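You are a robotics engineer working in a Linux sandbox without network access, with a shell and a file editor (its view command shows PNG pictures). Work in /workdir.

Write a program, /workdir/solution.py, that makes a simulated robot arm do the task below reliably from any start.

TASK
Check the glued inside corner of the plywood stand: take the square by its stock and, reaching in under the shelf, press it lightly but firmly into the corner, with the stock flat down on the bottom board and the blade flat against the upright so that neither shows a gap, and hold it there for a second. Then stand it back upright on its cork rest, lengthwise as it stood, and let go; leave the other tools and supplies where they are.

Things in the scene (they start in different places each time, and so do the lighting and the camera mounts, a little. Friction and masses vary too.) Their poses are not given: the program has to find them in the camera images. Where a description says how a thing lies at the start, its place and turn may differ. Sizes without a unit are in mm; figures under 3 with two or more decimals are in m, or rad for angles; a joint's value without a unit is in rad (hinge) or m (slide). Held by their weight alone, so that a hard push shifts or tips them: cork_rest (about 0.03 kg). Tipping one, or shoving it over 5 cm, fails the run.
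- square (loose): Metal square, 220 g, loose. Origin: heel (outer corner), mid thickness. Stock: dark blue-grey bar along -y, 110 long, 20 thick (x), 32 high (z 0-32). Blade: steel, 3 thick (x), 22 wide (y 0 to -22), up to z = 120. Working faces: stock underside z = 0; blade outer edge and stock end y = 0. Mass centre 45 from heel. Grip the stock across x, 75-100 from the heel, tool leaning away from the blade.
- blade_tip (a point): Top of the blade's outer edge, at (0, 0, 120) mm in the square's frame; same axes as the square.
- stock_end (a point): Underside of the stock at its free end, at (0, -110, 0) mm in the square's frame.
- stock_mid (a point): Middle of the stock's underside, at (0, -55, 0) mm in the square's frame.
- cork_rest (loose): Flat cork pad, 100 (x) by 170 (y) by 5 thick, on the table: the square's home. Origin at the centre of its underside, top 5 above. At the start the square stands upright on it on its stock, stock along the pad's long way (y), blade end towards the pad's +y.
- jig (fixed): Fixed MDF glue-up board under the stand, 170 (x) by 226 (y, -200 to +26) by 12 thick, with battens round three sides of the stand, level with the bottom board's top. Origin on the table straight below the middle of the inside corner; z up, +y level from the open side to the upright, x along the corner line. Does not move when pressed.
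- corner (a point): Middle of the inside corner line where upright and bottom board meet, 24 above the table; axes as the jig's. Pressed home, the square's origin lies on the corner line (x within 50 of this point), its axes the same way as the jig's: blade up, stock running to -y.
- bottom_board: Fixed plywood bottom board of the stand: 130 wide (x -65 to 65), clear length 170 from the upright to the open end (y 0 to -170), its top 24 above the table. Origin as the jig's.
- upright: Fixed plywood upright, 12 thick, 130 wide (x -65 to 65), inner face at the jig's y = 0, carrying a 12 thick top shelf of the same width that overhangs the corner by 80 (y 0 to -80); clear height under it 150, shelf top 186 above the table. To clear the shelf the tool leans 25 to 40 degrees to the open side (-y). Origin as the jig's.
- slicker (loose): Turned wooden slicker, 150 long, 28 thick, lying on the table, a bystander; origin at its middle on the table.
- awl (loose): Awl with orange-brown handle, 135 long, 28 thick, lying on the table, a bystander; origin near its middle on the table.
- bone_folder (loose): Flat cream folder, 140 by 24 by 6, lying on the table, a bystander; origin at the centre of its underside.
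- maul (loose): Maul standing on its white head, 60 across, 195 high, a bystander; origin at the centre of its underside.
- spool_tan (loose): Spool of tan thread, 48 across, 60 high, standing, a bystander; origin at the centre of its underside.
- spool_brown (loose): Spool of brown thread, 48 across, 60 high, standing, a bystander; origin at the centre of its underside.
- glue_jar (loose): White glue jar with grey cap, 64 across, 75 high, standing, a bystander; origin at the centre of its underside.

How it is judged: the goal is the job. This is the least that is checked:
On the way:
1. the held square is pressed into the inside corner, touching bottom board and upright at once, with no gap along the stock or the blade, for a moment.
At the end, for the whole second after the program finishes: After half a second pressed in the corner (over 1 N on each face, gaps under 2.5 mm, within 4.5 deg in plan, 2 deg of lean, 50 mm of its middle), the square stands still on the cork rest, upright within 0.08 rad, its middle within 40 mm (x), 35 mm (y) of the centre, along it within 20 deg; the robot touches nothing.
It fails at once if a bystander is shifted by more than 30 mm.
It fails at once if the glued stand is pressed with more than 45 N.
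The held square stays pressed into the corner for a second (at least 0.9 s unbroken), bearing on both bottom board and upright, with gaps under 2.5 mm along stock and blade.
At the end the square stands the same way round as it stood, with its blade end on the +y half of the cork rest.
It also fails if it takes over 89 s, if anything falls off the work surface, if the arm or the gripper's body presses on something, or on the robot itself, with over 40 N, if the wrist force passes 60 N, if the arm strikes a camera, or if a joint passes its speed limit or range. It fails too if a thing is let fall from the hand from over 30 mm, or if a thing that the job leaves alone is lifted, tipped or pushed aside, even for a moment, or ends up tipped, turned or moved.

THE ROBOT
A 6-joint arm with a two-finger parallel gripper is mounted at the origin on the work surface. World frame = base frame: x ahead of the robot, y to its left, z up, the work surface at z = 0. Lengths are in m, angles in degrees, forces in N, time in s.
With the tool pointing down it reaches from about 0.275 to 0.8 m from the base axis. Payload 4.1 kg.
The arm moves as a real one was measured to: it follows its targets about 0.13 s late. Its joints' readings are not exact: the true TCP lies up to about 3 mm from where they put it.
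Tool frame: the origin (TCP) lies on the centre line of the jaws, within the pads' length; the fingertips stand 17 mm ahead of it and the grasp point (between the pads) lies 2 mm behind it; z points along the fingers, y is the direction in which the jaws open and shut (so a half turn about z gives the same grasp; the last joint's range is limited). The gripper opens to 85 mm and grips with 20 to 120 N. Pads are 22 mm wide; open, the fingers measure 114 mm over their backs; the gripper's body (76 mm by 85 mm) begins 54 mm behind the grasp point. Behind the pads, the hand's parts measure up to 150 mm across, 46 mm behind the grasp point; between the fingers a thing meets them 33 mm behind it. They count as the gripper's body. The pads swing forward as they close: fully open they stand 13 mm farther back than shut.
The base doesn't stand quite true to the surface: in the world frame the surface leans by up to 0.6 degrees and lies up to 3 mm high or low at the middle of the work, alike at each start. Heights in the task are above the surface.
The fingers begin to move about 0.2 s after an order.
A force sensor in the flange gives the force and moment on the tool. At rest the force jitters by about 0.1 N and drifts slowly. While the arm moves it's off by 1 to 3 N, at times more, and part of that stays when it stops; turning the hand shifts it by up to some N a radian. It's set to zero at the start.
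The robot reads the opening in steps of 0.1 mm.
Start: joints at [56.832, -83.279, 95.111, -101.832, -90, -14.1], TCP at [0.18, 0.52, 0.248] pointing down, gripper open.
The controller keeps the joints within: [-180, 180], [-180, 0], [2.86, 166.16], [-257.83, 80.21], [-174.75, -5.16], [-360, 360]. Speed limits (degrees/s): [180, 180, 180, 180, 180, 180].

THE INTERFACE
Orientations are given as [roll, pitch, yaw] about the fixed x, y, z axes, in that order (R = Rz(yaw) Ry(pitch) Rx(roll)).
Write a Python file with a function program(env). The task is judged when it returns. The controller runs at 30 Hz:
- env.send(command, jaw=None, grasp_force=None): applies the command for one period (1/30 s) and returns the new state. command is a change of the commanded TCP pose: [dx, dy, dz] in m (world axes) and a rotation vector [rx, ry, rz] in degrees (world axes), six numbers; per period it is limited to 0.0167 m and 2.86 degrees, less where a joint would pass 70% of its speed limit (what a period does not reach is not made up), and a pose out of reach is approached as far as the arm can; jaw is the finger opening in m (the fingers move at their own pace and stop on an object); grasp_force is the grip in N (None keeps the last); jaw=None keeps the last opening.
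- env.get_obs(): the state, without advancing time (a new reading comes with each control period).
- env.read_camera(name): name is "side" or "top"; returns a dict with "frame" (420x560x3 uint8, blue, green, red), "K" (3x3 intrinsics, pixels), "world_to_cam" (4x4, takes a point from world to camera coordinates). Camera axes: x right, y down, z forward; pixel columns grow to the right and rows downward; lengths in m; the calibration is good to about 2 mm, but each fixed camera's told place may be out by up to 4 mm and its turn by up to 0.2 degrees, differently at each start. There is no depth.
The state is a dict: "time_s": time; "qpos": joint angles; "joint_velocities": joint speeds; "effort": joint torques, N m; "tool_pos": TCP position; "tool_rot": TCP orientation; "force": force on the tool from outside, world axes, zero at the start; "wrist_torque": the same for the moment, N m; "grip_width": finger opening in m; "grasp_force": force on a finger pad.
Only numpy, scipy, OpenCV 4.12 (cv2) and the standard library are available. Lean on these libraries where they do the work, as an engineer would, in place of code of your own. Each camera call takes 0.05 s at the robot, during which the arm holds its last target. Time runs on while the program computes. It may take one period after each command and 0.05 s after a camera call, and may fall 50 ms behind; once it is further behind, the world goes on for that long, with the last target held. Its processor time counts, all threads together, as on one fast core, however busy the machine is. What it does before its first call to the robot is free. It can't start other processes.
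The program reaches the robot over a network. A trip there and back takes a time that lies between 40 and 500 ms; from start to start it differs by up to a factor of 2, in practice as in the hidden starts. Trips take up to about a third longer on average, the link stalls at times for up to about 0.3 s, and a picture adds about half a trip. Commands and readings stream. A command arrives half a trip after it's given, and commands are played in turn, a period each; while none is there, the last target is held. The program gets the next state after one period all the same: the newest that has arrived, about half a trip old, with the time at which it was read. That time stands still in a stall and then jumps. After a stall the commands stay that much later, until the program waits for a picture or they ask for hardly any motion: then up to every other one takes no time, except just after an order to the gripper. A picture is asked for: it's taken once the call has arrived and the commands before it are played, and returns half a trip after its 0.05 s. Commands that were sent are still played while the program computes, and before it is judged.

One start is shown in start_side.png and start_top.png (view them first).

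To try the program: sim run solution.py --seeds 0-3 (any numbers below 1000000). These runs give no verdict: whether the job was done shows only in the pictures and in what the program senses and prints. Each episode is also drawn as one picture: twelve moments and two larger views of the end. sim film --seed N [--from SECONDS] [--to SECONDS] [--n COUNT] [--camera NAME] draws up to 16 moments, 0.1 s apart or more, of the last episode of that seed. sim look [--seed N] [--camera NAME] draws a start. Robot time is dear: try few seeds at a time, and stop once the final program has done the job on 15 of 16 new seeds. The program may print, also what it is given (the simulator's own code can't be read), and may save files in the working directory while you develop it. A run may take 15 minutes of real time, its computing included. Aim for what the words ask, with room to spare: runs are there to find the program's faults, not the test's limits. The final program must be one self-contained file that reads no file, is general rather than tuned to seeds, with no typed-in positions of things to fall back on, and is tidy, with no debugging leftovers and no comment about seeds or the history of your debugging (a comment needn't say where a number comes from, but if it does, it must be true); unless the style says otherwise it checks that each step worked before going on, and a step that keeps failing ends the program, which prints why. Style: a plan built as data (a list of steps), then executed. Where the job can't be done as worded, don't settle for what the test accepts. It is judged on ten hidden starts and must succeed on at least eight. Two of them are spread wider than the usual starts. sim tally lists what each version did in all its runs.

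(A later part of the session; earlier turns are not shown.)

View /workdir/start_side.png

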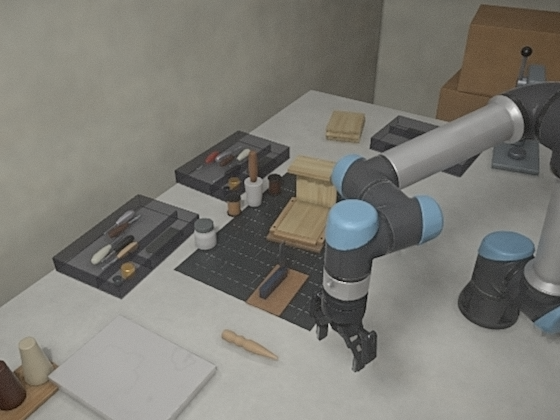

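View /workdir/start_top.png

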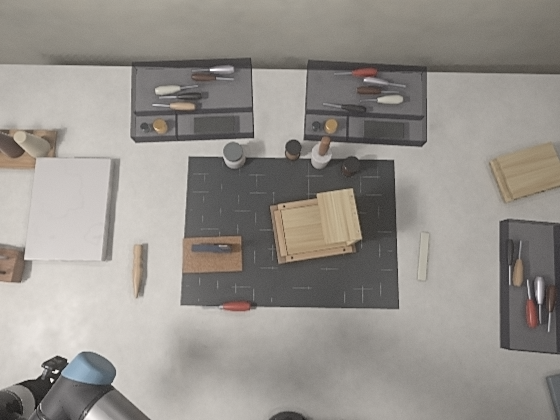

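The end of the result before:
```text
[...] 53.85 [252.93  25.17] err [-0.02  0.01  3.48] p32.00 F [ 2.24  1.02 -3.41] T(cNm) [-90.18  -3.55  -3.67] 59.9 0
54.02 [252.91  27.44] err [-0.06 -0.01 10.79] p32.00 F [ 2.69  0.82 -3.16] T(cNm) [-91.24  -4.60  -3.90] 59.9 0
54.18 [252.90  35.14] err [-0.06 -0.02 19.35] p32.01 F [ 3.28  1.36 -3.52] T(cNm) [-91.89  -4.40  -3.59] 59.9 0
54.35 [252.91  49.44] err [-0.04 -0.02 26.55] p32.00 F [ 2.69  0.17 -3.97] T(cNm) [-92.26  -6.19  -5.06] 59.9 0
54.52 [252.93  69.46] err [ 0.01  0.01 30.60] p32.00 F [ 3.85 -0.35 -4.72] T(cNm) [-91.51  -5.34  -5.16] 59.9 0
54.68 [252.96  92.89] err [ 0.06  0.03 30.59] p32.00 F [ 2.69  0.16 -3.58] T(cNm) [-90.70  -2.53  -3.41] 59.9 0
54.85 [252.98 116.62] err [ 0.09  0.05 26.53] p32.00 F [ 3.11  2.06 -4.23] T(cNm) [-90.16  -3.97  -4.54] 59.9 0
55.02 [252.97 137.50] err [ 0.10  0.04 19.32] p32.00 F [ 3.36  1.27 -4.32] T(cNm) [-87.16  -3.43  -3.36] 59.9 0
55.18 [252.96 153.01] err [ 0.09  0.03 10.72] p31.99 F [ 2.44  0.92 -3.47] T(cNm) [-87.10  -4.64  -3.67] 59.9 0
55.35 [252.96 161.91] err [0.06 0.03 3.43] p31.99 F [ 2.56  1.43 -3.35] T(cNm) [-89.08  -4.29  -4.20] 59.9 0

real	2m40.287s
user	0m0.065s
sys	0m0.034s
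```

View /workdir/pics/film_10_0.png

```bash
cd /workdir; sim film --seed 0 --from 40 --to 41 --n 1; sim film --seed 0 --from 40 --to 41 --n 1 --camera foo
```

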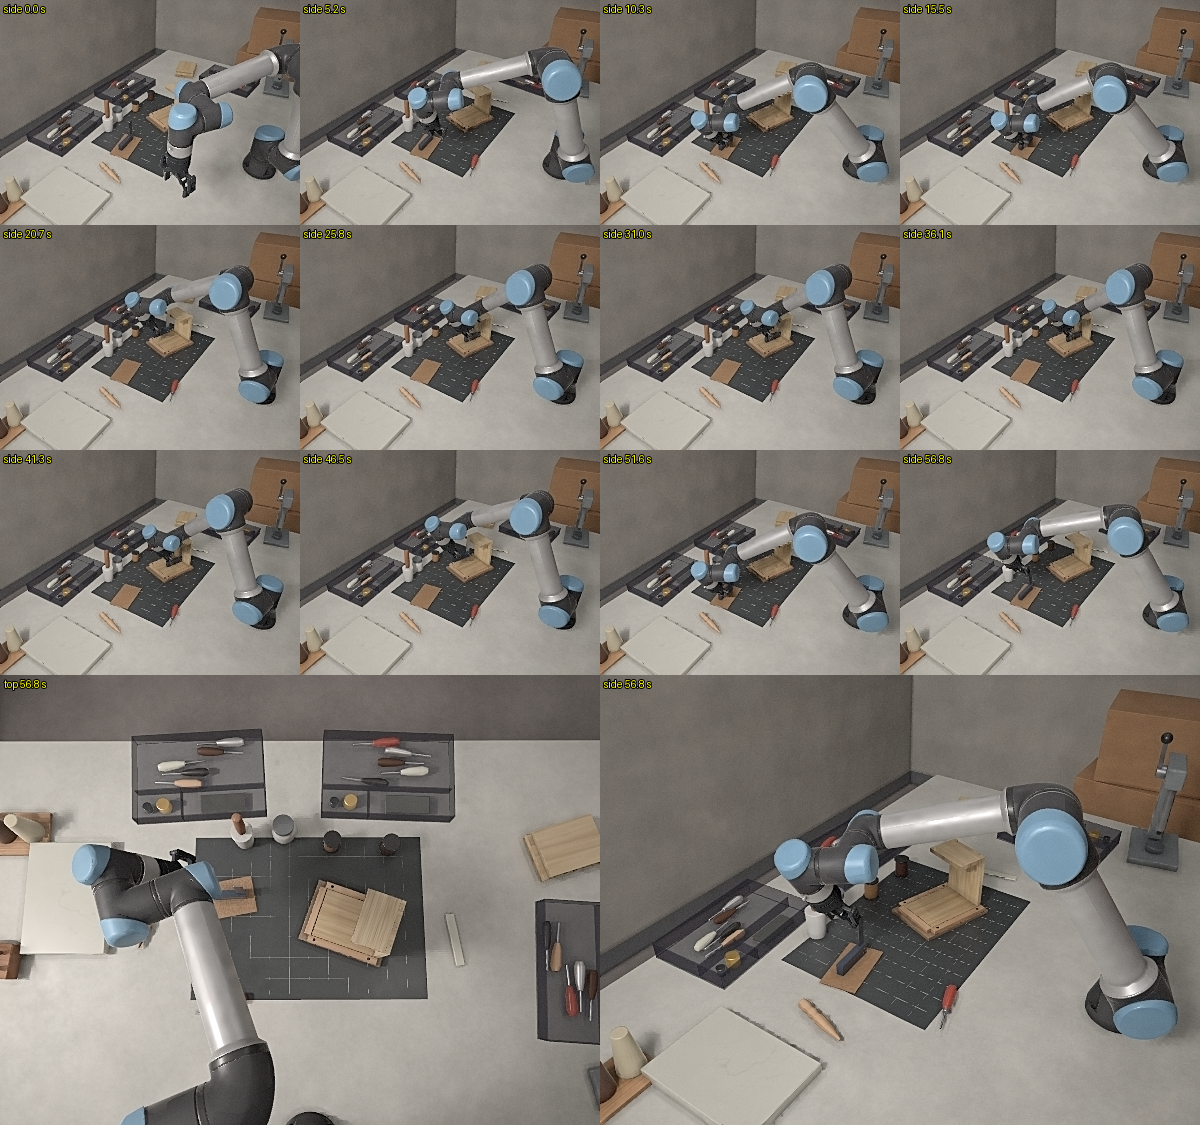

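```text
picture: /workdir/pics/part_0_0.png
refused: cameras: side, top
```

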